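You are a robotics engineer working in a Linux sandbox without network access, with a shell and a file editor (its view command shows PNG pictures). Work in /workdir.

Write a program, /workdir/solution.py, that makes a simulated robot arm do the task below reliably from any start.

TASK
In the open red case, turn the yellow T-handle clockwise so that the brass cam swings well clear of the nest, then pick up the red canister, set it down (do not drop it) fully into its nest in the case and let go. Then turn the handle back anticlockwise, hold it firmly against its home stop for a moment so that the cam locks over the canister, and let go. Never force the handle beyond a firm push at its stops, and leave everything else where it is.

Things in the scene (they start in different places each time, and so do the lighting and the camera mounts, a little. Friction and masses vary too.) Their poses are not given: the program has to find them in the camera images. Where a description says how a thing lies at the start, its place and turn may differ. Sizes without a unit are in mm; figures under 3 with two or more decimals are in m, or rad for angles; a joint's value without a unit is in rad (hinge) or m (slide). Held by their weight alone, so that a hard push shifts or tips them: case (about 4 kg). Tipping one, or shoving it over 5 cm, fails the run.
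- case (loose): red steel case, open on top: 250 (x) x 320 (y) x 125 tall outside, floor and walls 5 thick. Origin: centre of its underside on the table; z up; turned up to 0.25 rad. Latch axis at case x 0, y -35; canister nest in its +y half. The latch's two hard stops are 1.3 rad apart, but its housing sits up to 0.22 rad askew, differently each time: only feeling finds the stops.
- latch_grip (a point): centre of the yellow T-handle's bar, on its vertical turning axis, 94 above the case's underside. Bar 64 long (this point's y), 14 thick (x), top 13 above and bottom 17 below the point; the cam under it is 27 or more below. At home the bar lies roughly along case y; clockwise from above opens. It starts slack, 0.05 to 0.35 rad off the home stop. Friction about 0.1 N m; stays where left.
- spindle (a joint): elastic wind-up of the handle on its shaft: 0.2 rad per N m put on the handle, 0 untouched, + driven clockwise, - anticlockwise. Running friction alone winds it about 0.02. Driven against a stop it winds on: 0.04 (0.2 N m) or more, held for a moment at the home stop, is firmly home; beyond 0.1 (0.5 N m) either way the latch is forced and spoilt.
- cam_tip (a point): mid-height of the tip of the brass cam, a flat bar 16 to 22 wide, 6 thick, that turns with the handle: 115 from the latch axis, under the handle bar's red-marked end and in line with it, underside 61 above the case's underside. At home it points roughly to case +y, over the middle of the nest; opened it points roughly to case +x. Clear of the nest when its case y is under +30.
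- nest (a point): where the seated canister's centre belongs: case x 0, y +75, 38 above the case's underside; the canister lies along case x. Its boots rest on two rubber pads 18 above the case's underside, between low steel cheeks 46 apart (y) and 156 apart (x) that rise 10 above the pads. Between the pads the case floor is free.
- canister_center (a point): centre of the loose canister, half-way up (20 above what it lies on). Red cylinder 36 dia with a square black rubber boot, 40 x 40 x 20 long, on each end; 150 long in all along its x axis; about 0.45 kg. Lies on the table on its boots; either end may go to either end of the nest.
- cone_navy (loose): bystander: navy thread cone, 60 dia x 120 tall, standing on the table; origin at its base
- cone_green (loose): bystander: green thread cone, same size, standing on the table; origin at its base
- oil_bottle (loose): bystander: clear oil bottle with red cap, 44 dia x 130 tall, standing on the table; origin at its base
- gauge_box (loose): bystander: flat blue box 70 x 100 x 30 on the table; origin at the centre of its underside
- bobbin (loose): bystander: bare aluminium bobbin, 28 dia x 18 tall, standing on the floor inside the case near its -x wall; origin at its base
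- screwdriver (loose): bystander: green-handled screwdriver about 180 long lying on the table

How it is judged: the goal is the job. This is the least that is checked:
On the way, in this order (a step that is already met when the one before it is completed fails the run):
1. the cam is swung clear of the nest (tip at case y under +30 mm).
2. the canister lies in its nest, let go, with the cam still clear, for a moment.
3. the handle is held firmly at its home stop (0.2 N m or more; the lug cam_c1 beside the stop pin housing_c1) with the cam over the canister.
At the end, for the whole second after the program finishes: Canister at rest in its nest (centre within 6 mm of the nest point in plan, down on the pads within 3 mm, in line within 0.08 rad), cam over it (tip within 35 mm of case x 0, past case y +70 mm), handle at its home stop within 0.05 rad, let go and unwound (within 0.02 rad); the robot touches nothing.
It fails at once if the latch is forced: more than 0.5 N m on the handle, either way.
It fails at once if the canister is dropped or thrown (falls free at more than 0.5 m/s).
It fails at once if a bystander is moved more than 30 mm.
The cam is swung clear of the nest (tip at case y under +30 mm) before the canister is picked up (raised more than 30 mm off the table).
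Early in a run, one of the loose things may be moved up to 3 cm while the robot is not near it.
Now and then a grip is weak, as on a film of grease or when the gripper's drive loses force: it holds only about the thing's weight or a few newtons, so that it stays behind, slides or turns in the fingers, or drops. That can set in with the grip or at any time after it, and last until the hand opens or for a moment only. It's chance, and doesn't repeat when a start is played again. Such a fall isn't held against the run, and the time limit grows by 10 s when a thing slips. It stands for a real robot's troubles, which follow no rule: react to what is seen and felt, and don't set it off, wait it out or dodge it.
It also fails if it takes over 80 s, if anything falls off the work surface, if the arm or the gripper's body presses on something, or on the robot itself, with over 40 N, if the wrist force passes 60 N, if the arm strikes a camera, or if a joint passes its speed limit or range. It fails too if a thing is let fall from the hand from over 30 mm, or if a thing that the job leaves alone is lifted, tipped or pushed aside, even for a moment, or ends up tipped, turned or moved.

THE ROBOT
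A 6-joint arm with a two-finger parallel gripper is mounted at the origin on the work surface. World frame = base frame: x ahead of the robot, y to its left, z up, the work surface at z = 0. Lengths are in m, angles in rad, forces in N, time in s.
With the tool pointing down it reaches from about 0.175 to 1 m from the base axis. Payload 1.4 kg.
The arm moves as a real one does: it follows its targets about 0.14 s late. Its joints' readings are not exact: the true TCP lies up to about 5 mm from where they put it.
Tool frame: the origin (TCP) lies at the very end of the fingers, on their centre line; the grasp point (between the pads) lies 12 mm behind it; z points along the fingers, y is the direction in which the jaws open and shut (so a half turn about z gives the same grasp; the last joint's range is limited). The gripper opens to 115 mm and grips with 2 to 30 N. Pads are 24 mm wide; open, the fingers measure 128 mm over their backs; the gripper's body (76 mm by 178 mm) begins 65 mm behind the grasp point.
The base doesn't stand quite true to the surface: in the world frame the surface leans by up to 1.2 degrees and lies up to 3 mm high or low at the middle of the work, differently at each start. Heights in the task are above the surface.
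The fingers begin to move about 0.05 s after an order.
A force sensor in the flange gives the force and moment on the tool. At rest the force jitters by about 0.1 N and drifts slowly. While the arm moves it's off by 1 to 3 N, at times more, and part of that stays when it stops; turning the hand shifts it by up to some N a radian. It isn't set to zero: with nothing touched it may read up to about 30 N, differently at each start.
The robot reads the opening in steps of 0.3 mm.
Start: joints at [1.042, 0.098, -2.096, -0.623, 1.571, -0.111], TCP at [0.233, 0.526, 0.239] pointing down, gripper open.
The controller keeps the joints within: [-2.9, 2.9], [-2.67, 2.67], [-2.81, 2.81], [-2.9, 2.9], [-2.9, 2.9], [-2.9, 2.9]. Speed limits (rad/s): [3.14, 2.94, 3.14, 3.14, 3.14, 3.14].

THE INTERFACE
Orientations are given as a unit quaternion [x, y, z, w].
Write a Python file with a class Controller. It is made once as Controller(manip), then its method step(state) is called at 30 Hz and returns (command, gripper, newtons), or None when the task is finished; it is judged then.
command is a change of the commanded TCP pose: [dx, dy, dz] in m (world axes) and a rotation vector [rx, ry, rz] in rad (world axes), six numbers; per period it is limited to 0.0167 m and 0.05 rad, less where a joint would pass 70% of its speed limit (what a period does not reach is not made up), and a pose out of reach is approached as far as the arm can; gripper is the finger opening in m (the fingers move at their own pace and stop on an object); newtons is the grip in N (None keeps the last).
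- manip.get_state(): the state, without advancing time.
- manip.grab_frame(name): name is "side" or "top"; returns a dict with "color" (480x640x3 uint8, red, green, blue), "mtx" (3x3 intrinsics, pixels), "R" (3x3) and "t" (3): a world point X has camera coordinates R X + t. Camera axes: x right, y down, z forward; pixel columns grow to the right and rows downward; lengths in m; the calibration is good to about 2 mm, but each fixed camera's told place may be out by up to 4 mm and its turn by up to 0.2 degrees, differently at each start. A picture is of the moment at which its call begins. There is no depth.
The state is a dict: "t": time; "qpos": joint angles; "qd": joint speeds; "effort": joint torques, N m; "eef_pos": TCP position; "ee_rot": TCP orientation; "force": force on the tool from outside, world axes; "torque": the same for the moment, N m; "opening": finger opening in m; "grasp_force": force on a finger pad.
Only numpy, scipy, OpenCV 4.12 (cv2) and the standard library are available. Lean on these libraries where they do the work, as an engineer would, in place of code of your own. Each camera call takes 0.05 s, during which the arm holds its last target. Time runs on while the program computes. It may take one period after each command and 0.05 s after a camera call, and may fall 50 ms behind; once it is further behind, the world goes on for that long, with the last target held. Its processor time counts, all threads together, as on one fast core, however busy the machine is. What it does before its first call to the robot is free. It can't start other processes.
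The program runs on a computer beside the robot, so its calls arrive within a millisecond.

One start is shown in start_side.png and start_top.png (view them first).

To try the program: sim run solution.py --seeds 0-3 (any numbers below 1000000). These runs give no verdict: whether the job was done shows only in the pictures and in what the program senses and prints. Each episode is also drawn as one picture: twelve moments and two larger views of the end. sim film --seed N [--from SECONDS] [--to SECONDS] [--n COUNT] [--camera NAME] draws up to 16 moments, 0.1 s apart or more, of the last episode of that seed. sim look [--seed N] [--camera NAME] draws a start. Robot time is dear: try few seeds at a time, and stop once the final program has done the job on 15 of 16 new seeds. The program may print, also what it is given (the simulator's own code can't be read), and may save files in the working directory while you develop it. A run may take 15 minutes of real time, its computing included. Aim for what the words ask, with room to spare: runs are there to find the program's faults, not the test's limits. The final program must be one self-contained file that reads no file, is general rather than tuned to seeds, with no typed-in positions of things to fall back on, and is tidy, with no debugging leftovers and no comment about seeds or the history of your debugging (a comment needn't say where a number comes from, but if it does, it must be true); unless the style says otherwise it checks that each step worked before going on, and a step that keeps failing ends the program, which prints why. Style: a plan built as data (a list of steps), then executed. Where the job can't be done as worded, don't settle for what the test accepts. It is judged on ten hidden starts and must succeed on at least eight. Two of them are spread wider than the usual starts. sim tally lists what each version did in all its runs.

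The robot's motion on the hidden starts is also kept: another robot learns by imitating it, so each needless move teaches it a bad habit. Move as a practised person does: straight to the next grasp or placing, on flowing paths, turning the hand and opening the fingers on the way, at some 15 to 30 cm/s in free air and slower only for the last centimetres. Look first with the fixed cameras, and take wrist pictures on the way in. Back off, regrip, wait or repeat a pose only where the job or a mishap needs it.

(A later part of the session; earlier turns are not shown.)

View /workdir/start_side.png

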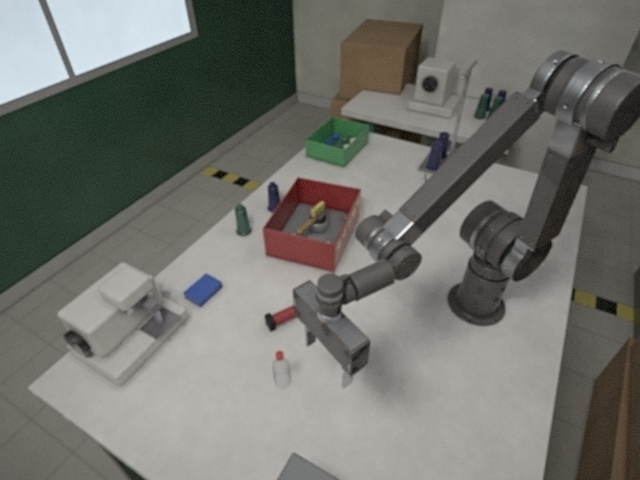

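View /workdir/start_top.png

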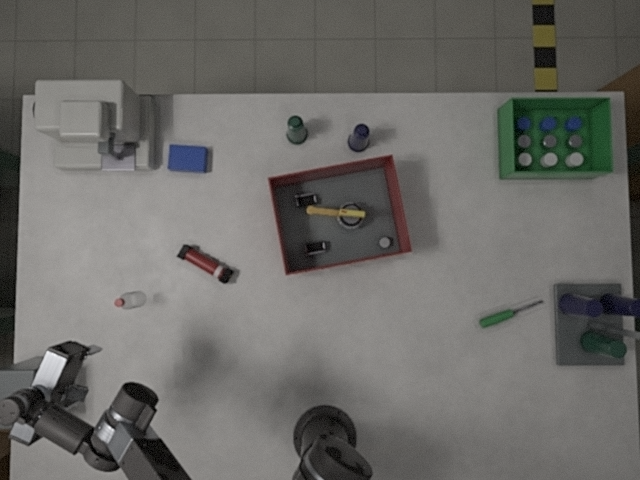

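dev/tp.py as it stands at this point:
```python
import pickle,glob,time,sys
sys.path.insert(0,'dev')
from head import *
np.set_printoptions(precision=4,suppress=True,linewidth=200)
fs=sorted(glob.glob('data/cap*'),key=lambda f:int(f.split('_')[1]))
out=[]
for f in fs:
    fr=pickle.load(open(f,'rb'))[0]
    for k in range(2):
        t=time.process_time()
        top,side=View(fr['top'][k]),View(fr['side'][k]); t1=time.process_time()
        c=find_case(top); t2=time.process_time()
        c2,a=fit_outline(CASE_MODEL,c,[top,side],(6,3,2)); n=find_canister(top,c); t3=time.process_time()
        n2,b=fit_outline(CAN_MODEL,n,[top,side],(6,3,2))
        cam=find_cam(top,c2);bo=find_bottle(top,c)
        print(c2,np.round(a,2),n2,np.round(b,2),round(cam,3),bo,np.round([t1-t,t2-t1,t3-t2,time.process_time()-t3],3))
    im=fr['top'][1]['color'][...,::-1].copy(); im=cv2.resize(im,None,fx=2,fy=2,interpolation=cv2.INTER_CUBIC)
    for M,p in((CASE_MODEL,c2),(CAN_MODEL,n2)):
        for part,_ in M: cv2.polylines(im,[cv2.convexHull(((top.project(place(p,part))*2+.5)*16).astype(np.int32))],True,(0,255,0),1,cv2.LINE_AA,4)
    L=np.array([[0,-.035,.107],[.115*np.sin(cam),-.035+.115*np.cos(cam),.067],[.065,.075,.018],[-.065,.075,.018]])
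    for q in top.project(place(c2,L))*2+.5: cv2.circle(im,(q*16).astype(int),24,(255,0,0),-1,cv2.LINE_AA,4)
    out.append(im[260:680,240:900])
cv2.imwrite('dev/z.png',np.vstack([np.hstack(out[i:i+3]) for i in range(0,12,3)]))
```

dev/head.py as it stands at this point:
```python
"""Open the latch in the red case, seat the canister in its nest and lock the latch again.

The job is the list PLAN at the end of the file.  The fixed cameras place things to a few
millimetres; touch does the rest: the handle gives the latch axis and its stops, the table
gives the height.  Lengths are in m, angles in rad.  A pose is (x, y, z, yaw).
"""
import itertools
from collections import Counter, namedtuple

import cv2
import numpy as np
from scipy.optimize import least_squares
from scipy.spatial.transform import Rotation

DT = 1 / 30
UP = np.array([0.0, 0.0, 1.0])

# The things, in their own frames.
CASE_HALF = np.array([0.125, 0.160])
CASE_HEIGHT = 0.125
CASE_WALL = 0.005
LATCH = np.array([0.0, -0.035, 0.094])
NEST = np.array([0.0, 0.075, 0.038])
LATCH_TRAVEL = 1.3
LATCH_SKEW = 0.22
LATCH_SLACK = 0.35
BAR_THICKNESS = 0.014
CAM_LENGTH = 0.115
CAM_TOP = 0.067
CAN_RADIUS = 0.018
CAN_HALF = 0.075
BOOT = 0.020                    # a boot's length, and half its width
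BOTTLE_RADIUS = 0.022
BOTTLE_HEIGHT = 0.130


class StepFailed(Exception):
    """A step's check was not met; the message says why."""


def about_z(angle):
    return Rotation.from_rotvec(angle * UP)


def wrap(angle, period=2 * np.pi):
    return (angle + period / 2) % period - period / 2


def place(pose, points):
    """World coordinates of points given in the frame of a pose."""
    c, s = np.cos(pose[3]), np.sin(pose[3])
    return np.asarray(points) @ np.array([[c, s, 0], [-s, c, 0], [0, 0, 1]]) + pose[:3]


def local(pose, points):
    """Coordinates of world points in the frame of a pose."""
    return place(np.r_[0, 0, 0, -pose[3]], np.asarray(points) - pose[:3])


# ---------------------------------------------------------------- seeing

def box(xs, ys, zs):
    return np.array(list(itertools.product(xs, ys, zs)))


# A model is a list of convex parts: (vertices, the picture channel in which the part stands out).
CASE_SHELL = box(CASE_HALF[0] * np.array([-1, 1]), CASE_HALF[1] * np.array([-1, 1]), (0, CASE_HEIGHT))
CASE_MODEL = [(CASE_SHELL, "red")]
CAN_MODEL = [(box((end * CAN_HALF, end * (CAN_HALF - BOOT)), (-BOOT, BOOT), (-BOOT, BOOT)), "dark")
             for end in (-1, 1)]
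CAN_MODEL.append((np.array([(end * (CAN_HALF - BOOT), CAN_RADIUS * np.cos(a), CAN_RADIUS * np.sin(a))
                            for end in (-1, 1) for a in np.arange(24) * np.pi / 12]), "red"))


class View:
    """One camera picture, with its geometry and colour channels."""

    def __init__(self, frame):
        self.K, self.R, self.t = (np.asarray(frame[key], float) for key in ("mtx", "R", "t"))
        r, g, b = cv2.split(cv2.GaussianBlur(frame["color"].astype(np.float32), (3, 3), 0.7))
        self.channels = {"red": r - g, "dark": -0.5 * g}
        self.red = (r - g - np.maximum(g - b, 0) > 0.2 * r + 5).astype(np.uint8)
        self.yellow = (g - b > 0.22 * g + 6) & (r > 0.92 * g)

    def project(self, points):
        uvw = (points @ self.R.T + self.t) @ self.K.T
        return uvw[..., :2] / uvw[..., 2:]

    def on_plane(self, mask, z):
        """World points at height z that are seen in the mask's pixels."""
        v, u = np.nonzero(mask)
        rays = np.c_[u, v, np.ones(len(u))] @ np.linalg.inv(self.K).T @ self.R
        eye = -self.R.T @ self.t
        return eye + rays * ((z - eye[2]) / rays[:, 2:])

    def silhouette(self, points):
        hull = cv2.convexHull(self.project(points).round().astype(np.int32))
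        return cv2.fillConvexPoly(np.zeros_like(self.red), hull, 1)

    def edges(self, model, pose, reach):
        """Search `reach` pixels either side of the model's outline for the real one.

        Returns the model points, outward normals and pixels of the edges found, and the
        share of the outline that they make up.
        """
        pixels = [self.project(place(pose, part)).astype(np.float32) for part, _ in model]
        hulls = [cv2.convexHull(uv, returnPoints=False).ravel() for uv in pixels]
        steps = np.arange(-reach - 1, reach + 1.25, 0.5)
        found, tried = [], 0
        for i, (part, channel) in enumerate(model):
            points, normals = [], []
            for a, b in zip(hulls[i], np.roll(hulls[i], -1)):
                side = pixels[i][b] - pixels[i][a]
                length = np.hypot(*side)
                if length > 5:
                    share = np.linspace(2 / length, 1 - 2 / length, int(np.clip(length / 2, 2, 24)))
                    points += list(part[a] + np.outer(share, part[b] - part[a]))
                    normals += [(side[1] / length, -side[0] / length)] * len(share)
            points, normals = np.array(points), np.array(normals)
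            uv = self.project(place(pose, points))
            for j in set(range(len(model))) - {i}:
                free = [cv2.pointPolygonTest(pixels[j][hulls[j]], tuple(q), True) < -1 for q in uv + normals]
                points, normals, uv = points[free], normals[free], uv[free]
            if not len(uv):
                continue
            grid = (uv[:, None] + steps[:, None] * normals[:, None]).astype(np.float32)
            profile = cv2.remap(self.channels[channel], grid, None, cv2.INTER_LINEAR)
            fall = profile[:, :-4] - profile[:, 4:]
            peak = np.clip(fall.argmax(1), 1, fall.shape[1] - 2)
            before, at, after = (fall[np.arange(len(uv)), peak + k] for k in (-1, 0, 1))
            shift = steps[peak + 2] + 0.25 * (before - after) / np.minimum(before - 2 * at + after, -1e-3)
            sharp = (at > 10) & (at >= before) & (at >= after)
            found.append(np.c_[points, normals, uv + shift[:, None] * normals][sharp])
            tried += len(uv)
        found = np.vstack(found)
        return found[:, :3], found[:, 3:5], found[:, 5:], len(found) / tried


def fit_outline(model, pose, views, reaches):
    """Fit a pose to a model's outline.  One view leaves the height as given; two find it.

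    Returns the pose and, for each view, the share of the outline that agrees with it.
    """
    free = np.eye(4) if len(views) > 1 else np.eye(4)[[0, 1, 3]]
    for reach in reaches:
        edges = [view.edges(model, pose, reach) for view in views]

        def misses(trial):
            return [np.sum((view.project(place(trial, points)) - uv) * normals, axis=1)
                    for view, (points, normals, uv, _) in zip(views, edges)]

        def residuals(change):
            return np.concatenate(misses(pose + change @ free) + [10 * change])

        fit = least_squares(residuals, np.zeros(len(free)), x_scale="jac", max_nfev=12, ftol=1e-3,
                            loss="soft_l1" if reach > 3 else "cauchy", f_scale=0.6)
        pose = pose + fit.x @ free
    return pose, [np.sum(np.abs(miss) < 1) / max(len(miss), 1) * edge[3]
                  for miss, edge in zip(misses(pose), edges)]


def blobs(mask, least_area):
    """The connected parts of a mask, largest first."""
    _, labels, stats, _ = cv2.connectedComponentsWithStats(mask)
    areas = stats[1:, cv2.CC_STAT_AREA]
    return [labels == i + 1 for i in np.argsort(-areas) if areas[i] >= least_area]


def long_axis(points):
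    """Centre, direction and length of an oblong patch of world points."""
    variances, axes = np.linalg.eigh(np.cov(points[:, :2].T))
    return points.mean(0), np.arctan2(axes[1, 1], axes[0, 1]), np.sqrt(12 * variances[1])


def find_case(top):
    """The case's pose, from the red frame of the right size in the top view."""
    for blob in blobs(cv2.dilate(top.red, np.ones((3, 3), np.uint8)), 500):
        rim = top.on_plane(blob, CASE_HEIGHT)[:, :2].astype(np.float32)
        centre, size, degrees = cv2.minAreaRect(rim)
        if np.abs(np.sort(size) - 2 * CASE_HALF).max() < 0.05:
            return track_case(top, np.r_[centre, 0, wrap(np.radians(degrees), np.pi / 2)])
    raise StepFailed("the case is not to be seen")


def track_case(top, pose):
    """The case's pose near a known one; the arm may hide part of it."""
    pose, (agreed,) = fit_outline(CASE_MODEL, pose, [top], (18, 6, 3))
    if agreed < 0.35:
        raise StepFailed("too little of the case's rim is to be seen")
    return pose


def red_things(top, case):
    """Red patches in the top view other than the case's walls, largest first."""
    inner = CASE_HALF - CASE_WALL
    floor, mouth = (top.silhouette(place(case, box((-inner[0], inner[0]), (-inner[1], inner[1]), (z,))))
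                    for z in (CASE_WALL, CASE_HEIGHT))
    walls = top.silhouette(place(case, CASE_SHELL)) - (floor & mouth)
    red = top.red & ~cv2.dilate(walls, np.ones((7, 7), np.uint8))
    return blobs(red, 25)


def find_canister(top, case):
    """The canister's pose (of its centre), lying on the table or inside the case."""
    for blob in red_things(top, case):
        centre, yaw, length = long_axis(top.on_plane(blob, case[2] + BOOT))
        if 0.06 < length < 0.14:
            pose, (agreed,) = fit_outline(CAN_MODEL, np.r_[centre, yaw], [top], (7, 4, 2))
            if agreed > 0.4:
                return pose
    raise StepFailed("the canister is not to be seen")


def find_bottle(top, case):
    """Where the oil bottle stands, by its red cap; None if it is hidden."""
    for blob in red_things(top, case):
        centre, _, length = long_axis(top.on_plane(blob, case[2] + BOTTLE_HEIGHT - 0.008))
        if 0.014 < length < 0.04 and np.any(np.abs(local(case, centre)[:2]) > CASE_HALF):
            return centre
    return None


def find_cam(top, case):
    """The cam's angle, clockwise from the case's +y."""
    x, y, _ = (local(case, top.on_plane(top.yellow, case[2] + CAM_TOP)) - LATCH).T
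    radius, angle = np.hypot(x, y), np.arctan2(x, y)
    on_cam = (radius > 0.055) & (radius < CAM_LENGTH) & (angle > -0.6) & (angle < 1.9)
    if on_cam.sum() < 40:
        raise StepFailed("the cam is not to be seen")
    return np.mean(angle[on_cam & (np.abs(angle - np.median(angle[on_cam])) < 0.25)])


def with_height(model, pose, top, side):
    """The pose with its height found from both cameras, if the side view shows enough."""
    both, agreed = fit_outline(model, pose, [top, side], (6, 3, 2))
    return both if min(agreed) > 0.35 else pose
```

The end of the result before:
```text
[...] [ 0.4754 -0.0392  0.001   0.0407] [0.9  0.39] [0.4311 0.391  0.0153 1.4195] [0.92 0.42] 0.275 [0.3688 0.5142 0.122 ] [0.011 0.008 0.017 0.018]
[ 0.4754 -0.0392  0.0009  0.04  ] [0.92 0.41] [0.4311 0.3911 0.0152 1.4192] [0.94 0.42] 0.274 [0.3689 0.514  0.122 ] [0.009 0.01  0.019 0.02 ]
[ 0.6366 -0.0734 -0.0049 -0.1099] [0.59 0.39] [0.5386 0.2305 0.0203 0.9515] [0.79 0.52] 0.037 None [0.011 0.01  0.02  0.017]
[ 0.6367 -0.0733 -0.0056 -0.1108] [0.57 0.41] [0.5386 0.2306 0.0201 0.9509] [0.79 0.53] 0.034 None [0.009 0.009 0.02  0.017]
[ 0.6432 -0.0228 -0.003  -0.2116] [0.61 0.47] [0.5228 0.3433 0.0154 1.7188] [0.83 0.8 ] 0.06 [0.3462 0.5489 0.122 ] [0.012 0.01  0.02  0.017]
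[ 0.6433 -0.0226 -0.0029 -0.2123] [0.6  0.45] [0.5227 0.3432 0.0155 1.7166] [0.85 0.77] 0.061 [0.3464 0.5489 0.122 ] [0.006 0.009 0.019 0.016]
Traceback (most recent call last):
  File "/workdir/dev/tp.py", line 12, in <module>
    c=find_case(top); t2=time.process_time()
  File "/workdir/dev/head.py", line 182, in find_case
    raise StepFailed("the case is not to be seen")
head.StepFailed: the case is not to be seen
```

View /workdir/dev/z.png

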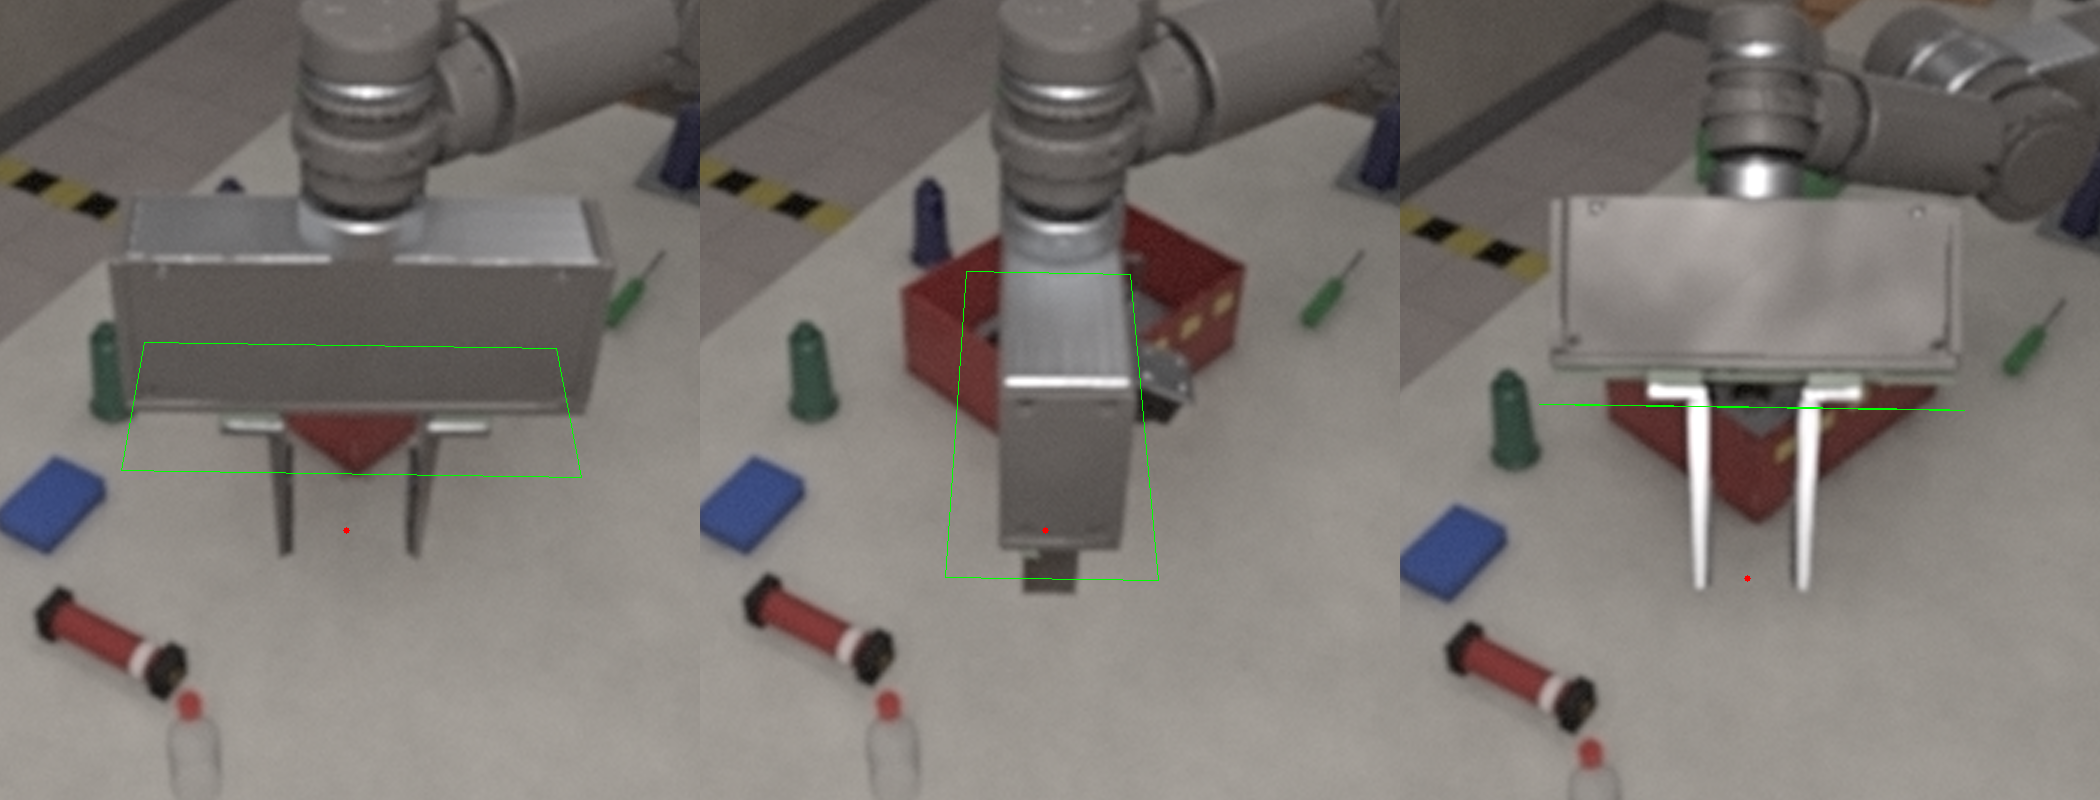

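```bash
cd /workdir; cat > dev/t2.py <<'E'
import pickle,glob,time,sys
sys.path.insert(0,'dev')
from head import *
np.set_printoptions(precision=2,suppress=True,linewidth=200)
fs=sorted(glob.glob('data/cap*'),key=lambda f:int(f.split('_')[1]))
out=[]
for f in fs:
    fr=pickle.load(open(f,'rb'))[0]
    top,side=View(fr['top'][0]),View(fr['side'][0])
    im=np.repeat(np.clip(top.channels['red']*3+30,0,255).astype(np.uint8)[...,None],3,2)
    im[top.red>0,2]=255; im[top.yellow,1]=255
    out.append(cv2.resize(im[130:340,100:430],None,fx=2,fy=2,interpolation=0))
    try: c=find_case(top)
    except Exception: continue
    for v in (top,side):
        p,n,uv,s=v.edges(CASE_MODEL,c,5); m=np.sum((uv-v.project(place(c,p)))*n,1)
        k=np.unique(n.round(3),axis=0,return_inverse=True)
        print([(tuple(float(x) for x in k[0][i].round(1)),int((k[1]==i).sum()),round(float(np.median(m[k[1]==i])),2)) for i in range(len(k[0]))])
    print()
cv2.imwrite('dev/z.png',np.vstack([np.hstack(out[i:i+3]) for i in range(0,12,3)]))
E
python3 dev/t2.py
```

View /workdir/dev/z.png

```text
[((-1.0, -0.2), 24, 0.61), ((-0.2, 1.0), 21, 1.16), ((0.2, -1.0), 24, 0.44), ((1.0, 0.2), 24, 0.48)]
[((-1.0, 0.1), 13, -2.56), ((-0.6, 0.8), 24, -1.22), ((-0.5, -0.9), 24, -2.53), ((0.5, -0.9), 24, -1.23), ((0.6, 0.8), 11, 0.82), ((1.0, 0.2), 5, 0.92)]

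[((-1.0, 0.2), 23, 0.42), ((-0.2, -1.0), 24, 0.01), ((0.1, 1.0), 1, 0.02), ((0.2, 1.0), 5, 0.07), ((0.4, 0.9), 3, -0.03), ((1.0, -0.3), 24, 0.41)]
[((-1.0, 0.2), 13, -1.99), ((-0.8, -0.5), 24, -1.09), ((-0.2, 1.0), 23, -2.43), ((0.2, -1.0), 24, -0.26), ((1.0, 0.0), 4, -1.12)]

[((-1.0, -0.2), 24, 0.56), ((-0.2, 1.0), 24, 0.73), ((0.2, -1.0), 24, 0.81), ((1.0, 0.2), 24, 0.45)]
[((-1.0, 0.1), 13, 0.8), ((-0.6, 0.8), 22, 0.33), ((-0.5, -0.8), 24, 0.14), ((0.5, -0.9), 24, -2.28), ((0.6, 0.8), 12, -1.35), ((1.0, 0.1), 3, -2.98)]

[((-1.0, 0.0), 24, 0.46), ((-0.0, -1.0), 24, 0.62), ((0.0, 1.0), 24, 0.61), ((1.0, -0.0), 24, 0.37)]
[((-1.0, 0.1), 14, -0.54), ((-0.7, -0.7), 24, -0.16), ((-0.4, 0.9), 7, -0.78), ((0.3, -1.0), 20, -0.93)]

[((-1.0, -0.1), 5, -0.05), ((-0.1, 1.0), 2, -0.74), ((0.1, -1.0), 23, -0.04), ((0.1, 1.0), 4, -0.26), ((1.0, 0.1), 24, -0.02)]
[((-1.0, 0.2), 13, -0.59), ((-0.6, -0.8), 24, -0.67), ((-0.5, 0.9), 24, -0.5), ((0.4, -0.9), 24, -1.98), ((0.7, 0.7), 22, -1.05), ((1.0, 0.0), 8, -1.45)]

[((-1.0, -0.2), 24, 0.91), ((-0.5, 0.9), 3, 0.14), ((-0.2, 1.0), 7, 0.03), ((0.0, 1.0), 3, 0.09), ((0.2, -1.0), 24, 0.06), ((1.0, 0.2), 24, 0.6)]
[((-1.0, 0.1), 5, 0.92), ((-0.6, 0.8), 4, 0.0), ((-0.5, -0.9), 24, -0.6), ((0.5, -0.9), 19, -1.4), ((0.6, 0.8), 23, -1.15), ((1.0, 0.1), 13, -1.54)]

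[((-1.0, 0.1), 2, -0.07), ((-1.0, 0.2), 20, 0.56), ((-0.2, -1.0), 24, 0.91), ((0.2, 1.0), 24, 0.64), ((1.0, -0.2), 24, 0.27)]
[((-1.0, -0.0), 13, -0.93), ((-0.8, -0.6), 24, -1.58), ((-0.3, 1.0), 24, 0.87), ((0.3, -1.0), 24, -2.48), ((0.9, 0.4), 6, -1.68), ((1.0, 0.2), 9, -2.46)]

[((-1.0, -0.2), 24, 0.56), ((-0.2, 1.0), 2, -0.05), ((-0.2, 1.0), 24, 0.65), ((-0.1, 1.0), 3, 0.11), ((0.2, -1.0), 24, 0.73), ((1.0, 0.1), 24, 0.45)]
[((-1.0, 0.2), 13, 1.21), ((-0.6, -0.8), 24, 0.99), ((-0.5, 0.9), 23, -0.29), ((0.4, -0.9), 24, -1.56), ((0.7, 0.7), 3, -2.79), ((1.0, 0.1), 4, -2.48)]

[((-1.0, 0.1), 24, 0.64), ((-0.1, -1.0), 24, 0.9), ((0.1, 1.0), 24, 0.58), ((1.0, -0.1), 24, 0.73)]
[((-1.0, 0.0), 1, -2.01), ((-0.8, -0.5), 24, -0.81), ((0.2, -1.0), 1, -0.78), ((1.0, 0.2), 4, 0.94)]

[((-1.0, -0.2), 5, 0.89), ((0.2, -1.0), 24, -0.04), ((1.0, 0.2), 22, 0.1)]
[((-1.0, 0.1), 2, -0.19), ((-0.5, -0.8), 23, -1.97), ((0.5, -0.9), 23, -2.43), ((1.0, 0.1), 3, -0.75)]

[((-1.0, -0.2), 24, 0.37), ((-0.9, -0.4), 2, -0.16), ((-0.2, 1.0), 24, 0.53), ((0.2, -1.0), 24, 0.62), ((1.0, 0.2), 24, 0.26)]
[((-1.0, 0.0), 2, 0.54), ((-0.6, -0.8), 24, 0.88), ((-0.5, 0.8), 1, 0.46), ((0.4, -0.9), 13, -0.81), ((0.7, 0.8), 1, -3.98)]
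```

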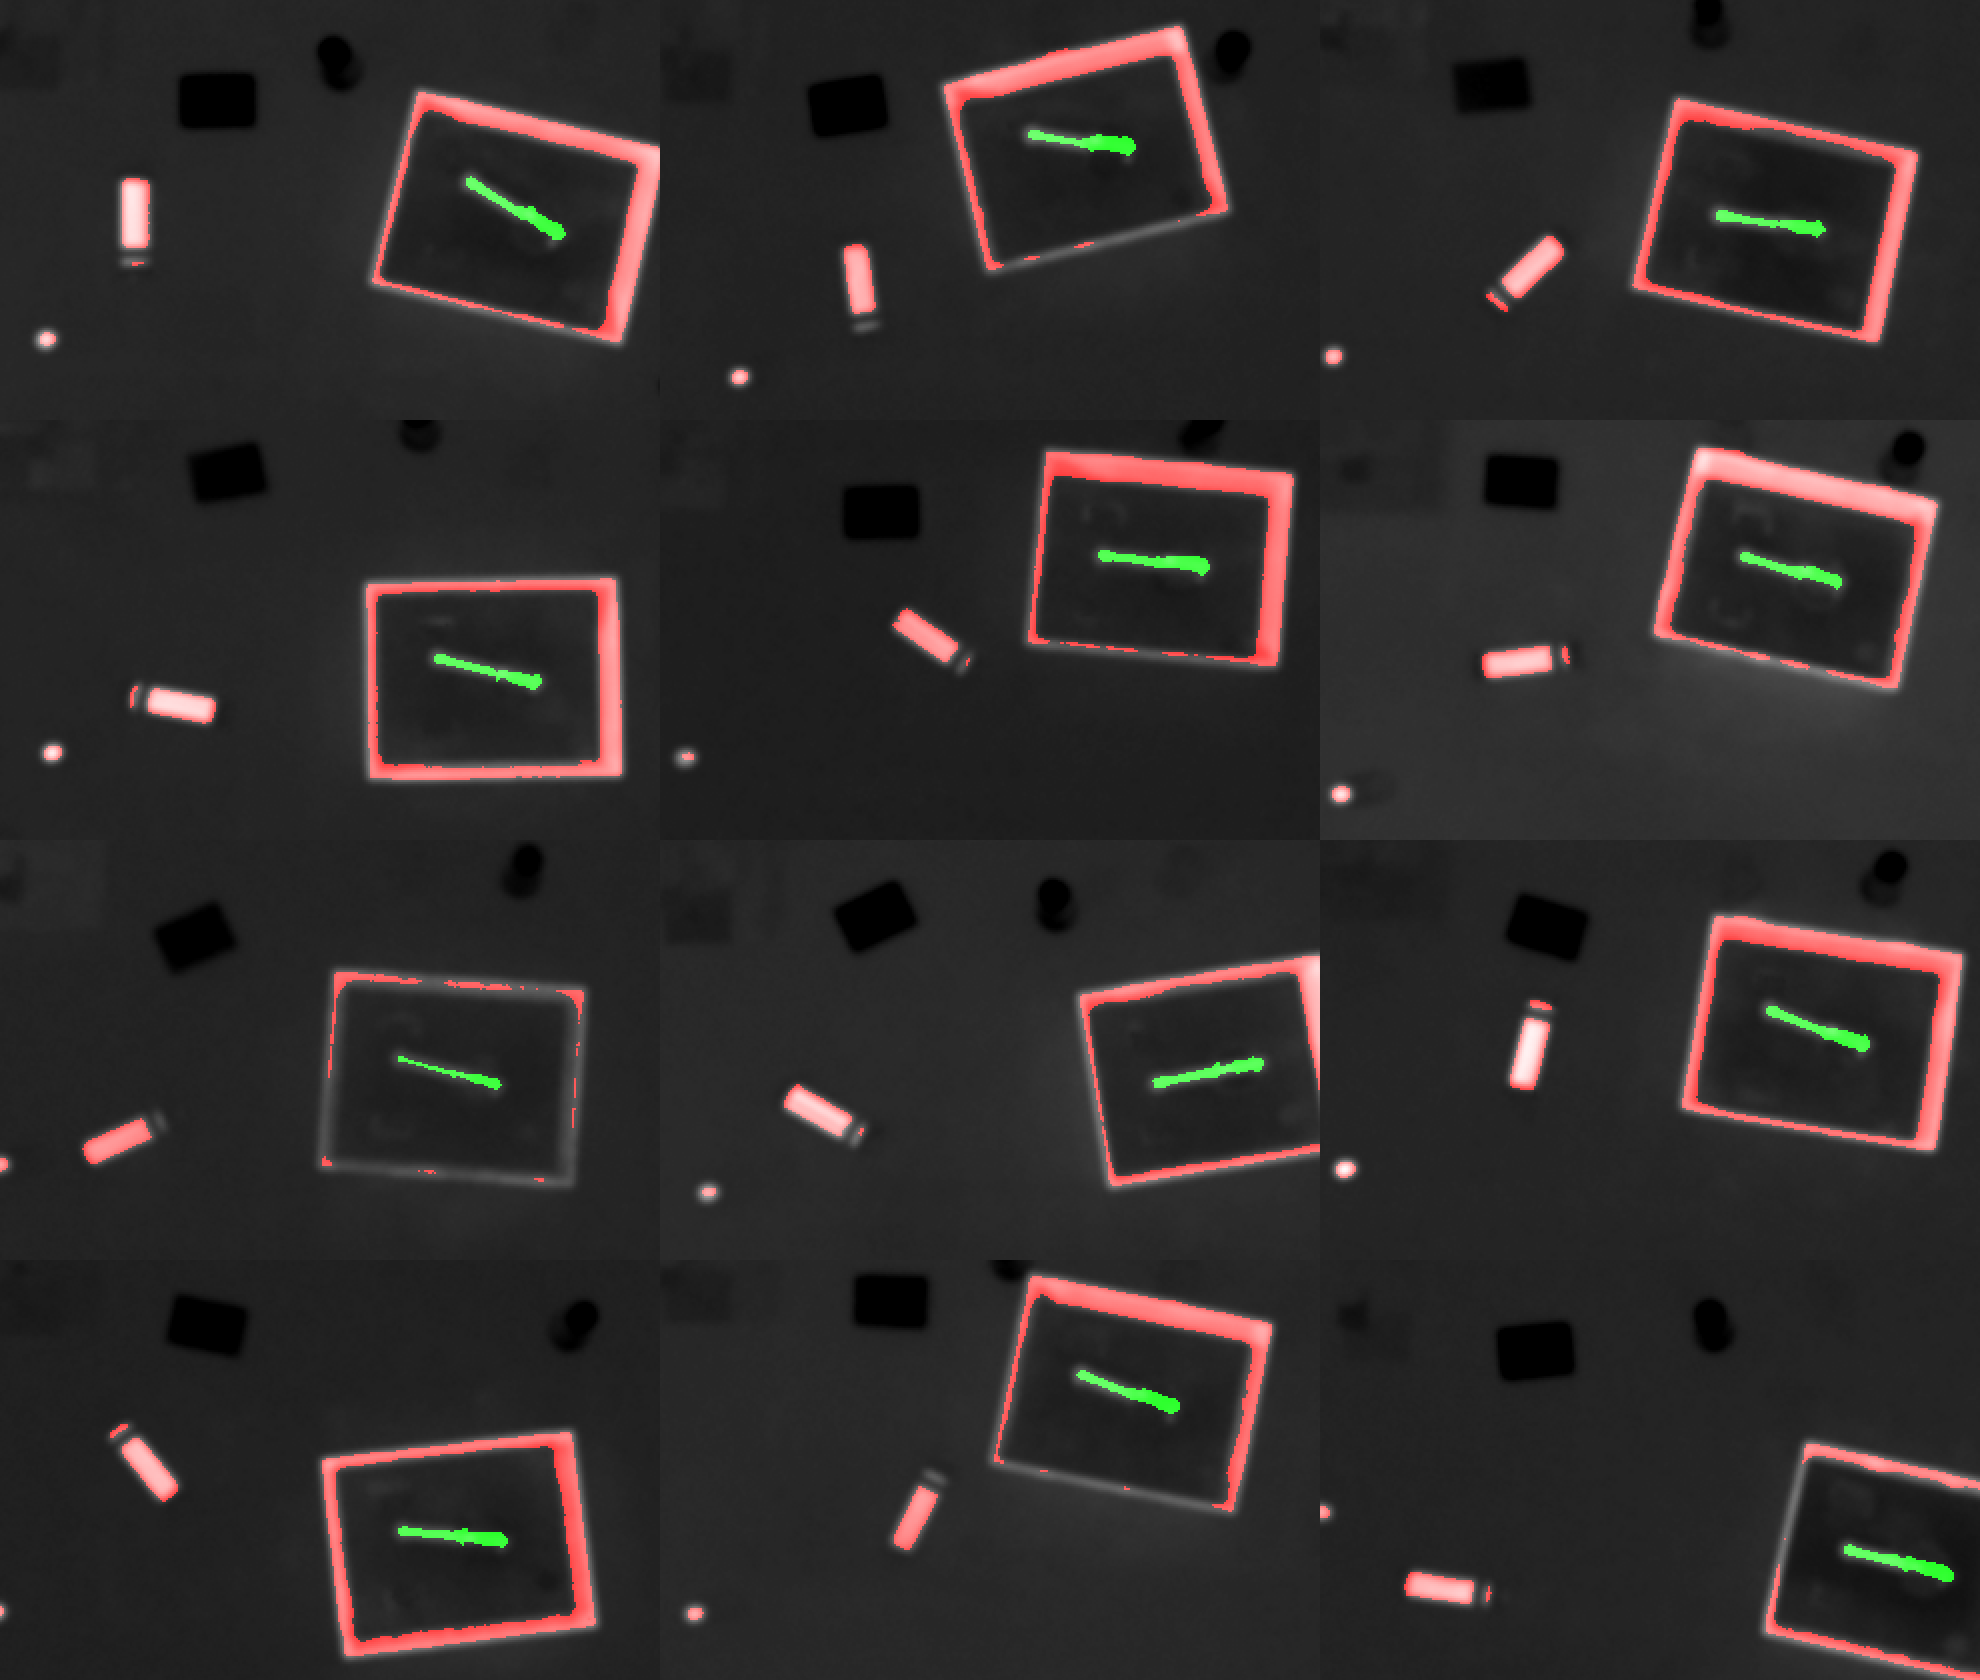

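```bash
cd /workdir; python3 - <<'E'
s=open('dev/head.py').read()
a=s.index('        r, g, b = cv2.split'); b=s.index('    def project')
s=s[:a]+'''        image = frame["color"].astype(np.float32)
        table = np.median(image[120:400:8, 120:520:8], axis=(0, 1))
        image *= (150 / table).astype(np.float32)
        r, g, b = cv2.split(cv2.GaussianBlur(image, (3, 3), 0.7))
        self.redness = r - g
        self.darkness = -image[..., 1] ** 2 / 300       # undoes the gamma, which shifts blurred edges
        self.red = (r - g - np.maximum(g - b, 0) > 0.06 * r + 5).astype(np.uint8)
        self.yellow = (g - b > 0.15 * g + 6) & (r > 0.92 * g)

'''+s[b:]
a=s.index('            profile = cv2.remap'); b=s.index('            found.append')
s=s[:a]+'''            red_fall, dark_fall = (profile[:, :-4] - profile[:, 4:] for profile in (
                cv2.remap(channel, grid, None, cv2.INTER_LINEAR) for channel in (self.redness, self.darkness)))
            fall = red_fall if is_red and reach > 3 else dark_fall
            rows, peak = np.arange(len(uv)), np.clip(fall.argmax(1), 1, fall.shape[1] - 2)
            before, at, after = (fall[rows, peak + k] for k in (-1, 0, 1))
            shift = steps[peak + 2] + 0.25 * (before - after) / np.minimum(before - 2 * at + after, -1e-3)
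            sharp = (at > 4) & (at >= before) & (at >= after)
            if is_red:
                sharp &= red_fall[rows, peak] > 2.5
'''+s[b:]
s=s.replace('(part, channel) in','(part, is_red) in').replace('"red")','True)').replace('"dark")','False)').replace("(vertices, the picture channel in which the part stands out)","(vertices, whether the part is red rather than black)")
s=s.replace("(18, 6, 3)","(18, 6, 3, 2)").replace("(7, 4, 2)","(7, 4, 3, 2)")
open('dev/head.py','w').write(s)
E
sed -i 's/top.channels\[.red.\]/top.redness/; s/CASE_MODEL,c,5/CASE_MODEL,c,3/' dev/t2.py; python3 dev/t2.py; cp dev/z.png dev/z2.png;  OMP_NUM_THREADS=1 OPENBLAS_NUM_THREADS=1 python3 dev/tp.py
```

View /workdir/dev/z.png

```text
[((-1.0, -0.2), 24, -0.06), ((-0.2, 1.0), 24, -0.01), ((0.2, -1.0), 24, -0.0), ((1.0, 0.2), 24, -0.14)]
[((-1.0, 0.1), 13, -1.67), ((-0.6, 0.8), 24, 0.13), ((-0.5, -0.9), 21, -2.26), ((0.5, -0.9), 24, -1.06), ((0.6, 0.8), 14, 1.93), ((1.0, 0.2), 8, 1.45)]

[((-1.0, 0.2), 24, -0.21), ((-0.2, -1.0), 21, -0.2), ((0.1, 1.0), 2, -0.93), ((0.2, 1.0), 17, -1.61), ((0.4, 0.9), 3, -1.52), ((1.0, -0.2), 24, -0.18)]
[((-1.0, 0.2), 12, -1.35), ((-0.8, -0.5), 17, -0.99), ((-0.2, 1.0), 24, -0.82), ((0.2, -1.0), 23, -0.09), ((0.9, 0.4), 24, 1.21), ((1.0, 0.0), 11, 0.47)]

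[((-1.0, -0.2), 24, -0.01), ((-0.2, 1.0), 24, -0.09), ((0.2, -1.0), 24, -0.04), ((1.0, 0.2), 24, 0.05)]
[((-1.0, 0.1), 13, 1.21), ((-0.6, 0.8), 23, 1.66), ((-0.5, -0.8), 24, -0.56), ((0.5, -0.9), 24, -2.22), ((0.6, 0.8), 21, -0.14), ((1.0, 0.1), 8, -0.73)]

[((-1.0, 0.0), 24, -0.15), ((-0.0, -1.0), 24, -0.01), ((0.0, 1.0), 20, 0.08), ((1.0, -0.0), 24, -0.21)]
[((-1.0, 0.1), 14, 0.43), ((-0.7, -0.7), 24, -0.35), ((-0.3, 0.9), 7, 0.42), ((0.3, -1.0), 22, -1.1)]

[((-1.0, -0.1), 24, -0.43), ((-0.1, 1.0), 24, -2.41), ((0.1, -1.0), 21, -0.16), ((0.1, 1.0), 4, -1.38), ((1.0, 0.1), 24, -0.42)]
[((-1.0, 0.2), 13, 0.5), ((-0.6, -0.8), 22, -0.54), ((-0.5, 0.9), 24, 0.57), ((0.4, -0.9), 24, -1.67), ((0.7, 0.7), 24, -0.21), ((1.0, 0.0), 13, -1.02)]

[((-1.0, -0.2), 24, -0.1), ((-0.5, 0.9), 3, -0.18), ((-0.2, 1.0), 17, -1.05), ((0.1, 1.0), 3, -0.16), ((0.2, -1.0), 21, -0.88), ((1.0, 0.2), 24, -0.03)]
[((-1.0, 0.2), 12, -1.68), ((-0.6, 0.8), 24, 0.97), ((-0.5, -0.9), 22, -1.26), ((0.5, -0.9), 24, -1.41), ((0.6, 0.8), 24, 0.61), ((1.0, 0.1), 13, -0.63)]

[((-1.0, -0.1), 24, 0.12), ((-0.1, 1.0), 24, 0.25), ((0.1, -1.0), 24, 0.25), ((1.0, 0.1), 24, 0.23)]
[((-1.0, 0.1), 13, 0.5), ((-0.6, -0.8), 24, 0.54), ((-0.5, 0.9), 20, 0.03), ((0.4, -0.9), 24, 0.05), ((0.8, 0.7), 15, -0.36), ((1.0, 0.2), 5, -0.71)]

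[((-1.0, 0.1), 2, 0.14), ((-1.0, 0.2), 24, -0.16), ((-0.2, -1.0), 21, -0.03), ((0.2, 1.0), 24, -0.05), ((1.0, -0.2), 23, -0.37)]
[((-1.0, -0.0), 13, -0.14), ((-0.8, -0.6), 24, -1.89), ((-0.3, 1.0), 15, 2.45), ((0.3, -1.0), 15, -2.5), ((0.9, 0.4), 10, 1.69), ((1.0, 0.2), 13, 0.26)]

[((-1.0, -0.2), 24, -0.08), ((-0.2, 1.0), 2, -0.71), ((-0.2, 1.0), 24, 0.0), ((-0.1, 1.0), 3, -0.49), ((0.2, -1.0), 21, -0.02), ((1.0, 0.1), 23, -0.22)]
[((-1.0, 0.2), 13, 1.21), ((-0.6, -0.8), 24, 0.49), ((-0.5, 0.9), 24, 0.89), ((0.4, -0.9), 24, -1.57), ((0.7, 0.7), 16, -1.26), ((1.0, 0.1), 10, -1.98)]

[((-1.0, 0.1), 23, 0.13), ((-0.1, -1.0), 23, 0.17), ((0.1, 1.0), 24, 0.1), ((1.0, -0.1), 24, 0.05)]
[((-1.0, 0.0), 13, -1.83), ((-0.8, -0.5), 24, -1.12), ((-0.3, 1.0), 13, -0.95), ((0.2, -1.0), 24, 0.52), ((0.9, 0.4), 3, 1.33), ((1.0, 0.2), 7, 0.19)]

[((-1.0, -0.2), 24, -0.02), ((-0.2, 1.0), 2, -0.22), ((-0.2, 1.0), 18, -0.3), ((-0.2, 1.0), 3, -0.24), ((0.2, -1.0), 22, -0.11), ((1.0, 0.2), 24, -0.05)]
[((-1.0, 0.1), 13, 0.56), ((-0.6, 0.8), 24, 1.97), ((-0.5, -0.8), 21, -1.82), ((0.5, -0.9), 24, -2.37), ((0.6, 0.8), 24, 1.55), ((1.0, 0.1), 13, -0.29)]

[((-1.0, -0.2), 17, -0.58), ((-0.9, -0.4), 2, -0.52), ((-0.2, 1.0), 24, 0.04), ((0.2, -1.0), 23, 0.14), ((1.0, 0.2), 24, -0.14)]
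[((-1.0, 0.0), 13, 1.51), ((-0.6, -0.8), 24, 0.87), ((-0.5, 0.8), 21, 0.75), ((0.4, -0.9), 19, -1.01)]

[ 0.5479 -0.0971 -0.0055 -0.2426] [0.99 0.48] [ 0.5405  0.4143  0.0261 -3.1221] [0.6  0.94] 0.316 [0.3989 0.4888 0.122 ] [0.02  0.013 0.025 0.026]
[ 0.5478 -0.0971 -0.0056 -0.2418] [0.98 0.49] [ 0.5485  0.4144  0.026  -3.1216] [0.89 0.51] 0.316 [0.399  0.4888 0.122 ] [0.015 0.012 0.024 0.022]
[0.6323 0.0303 0.0004 0.2263] [0.56 0.84] [ 0.4611  0.3428  0.026  -3.001 ] [0.92 0.66] 0.439 [0.3551 0.4703 0.122 ] [0.013 0.012 0.024 0.019]
[0.6324 0.0303 0.0005 0.2263] [0.57 0.87] [ 0.4614  0.3429  0.0264 -3.0025] [0.94 0.64] 0.438 [0.3551 0.4703 0.122 ] [0.009 0.012 0.027 0.019]
[ 0.5469 -0.0167 -0.0073 -0.2059] [0.88 0.75] [0.4767 0.3188 0.0178 2.3709] [0.78 0.51] -0.068 [0.3662 0.5327 0.122 ] [0.009 0.01  0.023 0.018]
[ 0.5469 -0.0168 -0.0068 -0.2069] [0.93 0.83] [0.4769 0.3189 0.0178 2.3713] [0.86 0.54] -0.068 [0.3662 0.5327 0.122 ] [0.009 0.011 0.023 0.018]
[ 0.4761 -0.0403 -0.0036  0.0404] [0.89 0.54] [0.4311 0.3916 0.0159 1.4167] [0.8  0.56] 0.265 [0.3689 0.5145 0.122 ] [0.01  0.011 0.02  0.018]
[ 0.4761 -0.0403 -0.0037  0.0398] [0.91 0.54] [0.431  0.3917 0.0163 1.4173] [0.84 0.56] 0.265 [0.3688 0.5145 0.122 ] [0.009 0.012 0.024 0.021]
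[ 0.6394 -0.074  -0.0076 -0.1127] [0.76 0.98] [0.5393 0.2306 0.0221 0.9538] [0.94 0.85] 0.008 [0.3934 0.5227 0.122 ] [0.011 0.012 0.024 0.018]
[ 0.6393 -0.074  -0.0074 -0.113 ] [0.76 0.98] [0.5393 0.2307 0.022  0.9548] [0.94 0.83] 0.006 [0.3935 0.5225 0.122 ] [0.01  0.011 0.024 0.018]
[ 0.6459 -0.025  -0.0068 -0.2087] [0.76 0.84] [0.5229 0.3432 0.0175 1.72  ] [0.92 0.91] 0.028 [0.346  0.5489 0.122 ] [0.01  0.013 0.027 0.018]
[ 0.6461 -0.025  -0.0072 -0.2093] [0.75 0.86] [0.5229 0.3432 0.0171 1.7174] [0.92 0.91] 0.024 [0.3461 0.5486 0.122 ] [0.007 0.013 0.025 0.019]
[ 0.5287 -0.0157  0.0014 -0.0595] [1.  0.8] [0.4463 0.4248 0.0234 2.0389] [0.74 0.59] 0.179 [0.4119 0.5511 0.122 ] [0.012 0.011 0.022 0.018]
[ 0.5286 -0.0157  0.0016 -0.0603] [1.   0.81] [0.4458 0.4248 0.0234 2.032 ] [0.83 0.54] 0.18 [0.4119 0.5511 0.122 ] [0.011 0.011 0.023 0.019]
[ 0.5331 -0.1409 -0.0129  0.1392] [0.84 0.87] [0.4851 0.3856 0.0041 1.0464] [0.68 0.96] -0.017 [0.3962 0.5048 0.122 ] [0.015 0.012 0.023 0.019]
[ 0.5331 -0.141  -0.013   0.1394] [0.82 0.89] [0.4852 0.3858 0.0044 1.0476] [0.66 0.96] -0.017 [0.3959 0.5047 0.122 ] [0.008 0.012 0.028 0.019]
[ 0.5758 -0.0538 -0.0049 -0.1363] [0.91 0.51] [0.5577 0.3413 0.0201 2.9486] [0.71 0.65] 0.221 [0.3865 0.5395 0.122 ] [0.015 0.012 0.022 0.018]
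[ 0.576  -0.0538 -0.0047 -0.1366] [0.85 0.56] [0.5617 0.3403 0.0202 2.9484] [0.52 0.93] 0.219 [0.3864 0.5395 0.122 ] [0.009 0.011 0.022 0.02 ]
[ 0.4633 -0.0275  0.0018  0.1434] [0.96 0.33] [ 0.5546  0.3933  0.0195 -2.4201] [0.71 0.83] 0.21 [0.3649 0.5443 0.122 ] [0.011 0.01  0.025 0.02 ]
[ 0.4635 -0.0275  0.0017  0.1429] [0.93 0.37] [ 0.5546  0.3935  0.0194 -2.4205] [0.71 0.81] 0.207 [0.365  0.5442 0.122 ] [0.01  0.011 0.023 0.021]
[ 0.6369 -0.0401 -0.0109 -0.1801] [0.82 0.96] [0.4754 0.2489 0.0144 2.7024] [0.84 0.51] 0.15 [0.3405 0.5094 0.122 ] [0.011 0.012 0.023 0.016]
[ 0.6368 -0.0402 -0.0108 -0.1798] [0.88 0.95] [0.4754 0.2489 0.0143 2.7035] [0.8  0.47] 0.149 [0.3405 0.5094 0.122 ] [0.008 0.011 0.021 0.016]
[ 0.4332 -0.1599  0.0019 -0.2334] [0.72 0.37] [0.4013 0.4573 0.0277 1.4378] [0.67 0.85] 0.009 [0.5031 0.5831 0.122 ] [0.017 0.011 0.021 0.018]
[ 0.4331 -0.1604  0.0012 -0.2337] [0.76 0.39] [0.4012 0.4574 0.0272 1.4438] [0.66 0.85] 0.012 [0.5032 0.583  0.122 ] [0.009 0.011 0.023 0.02 ]
```

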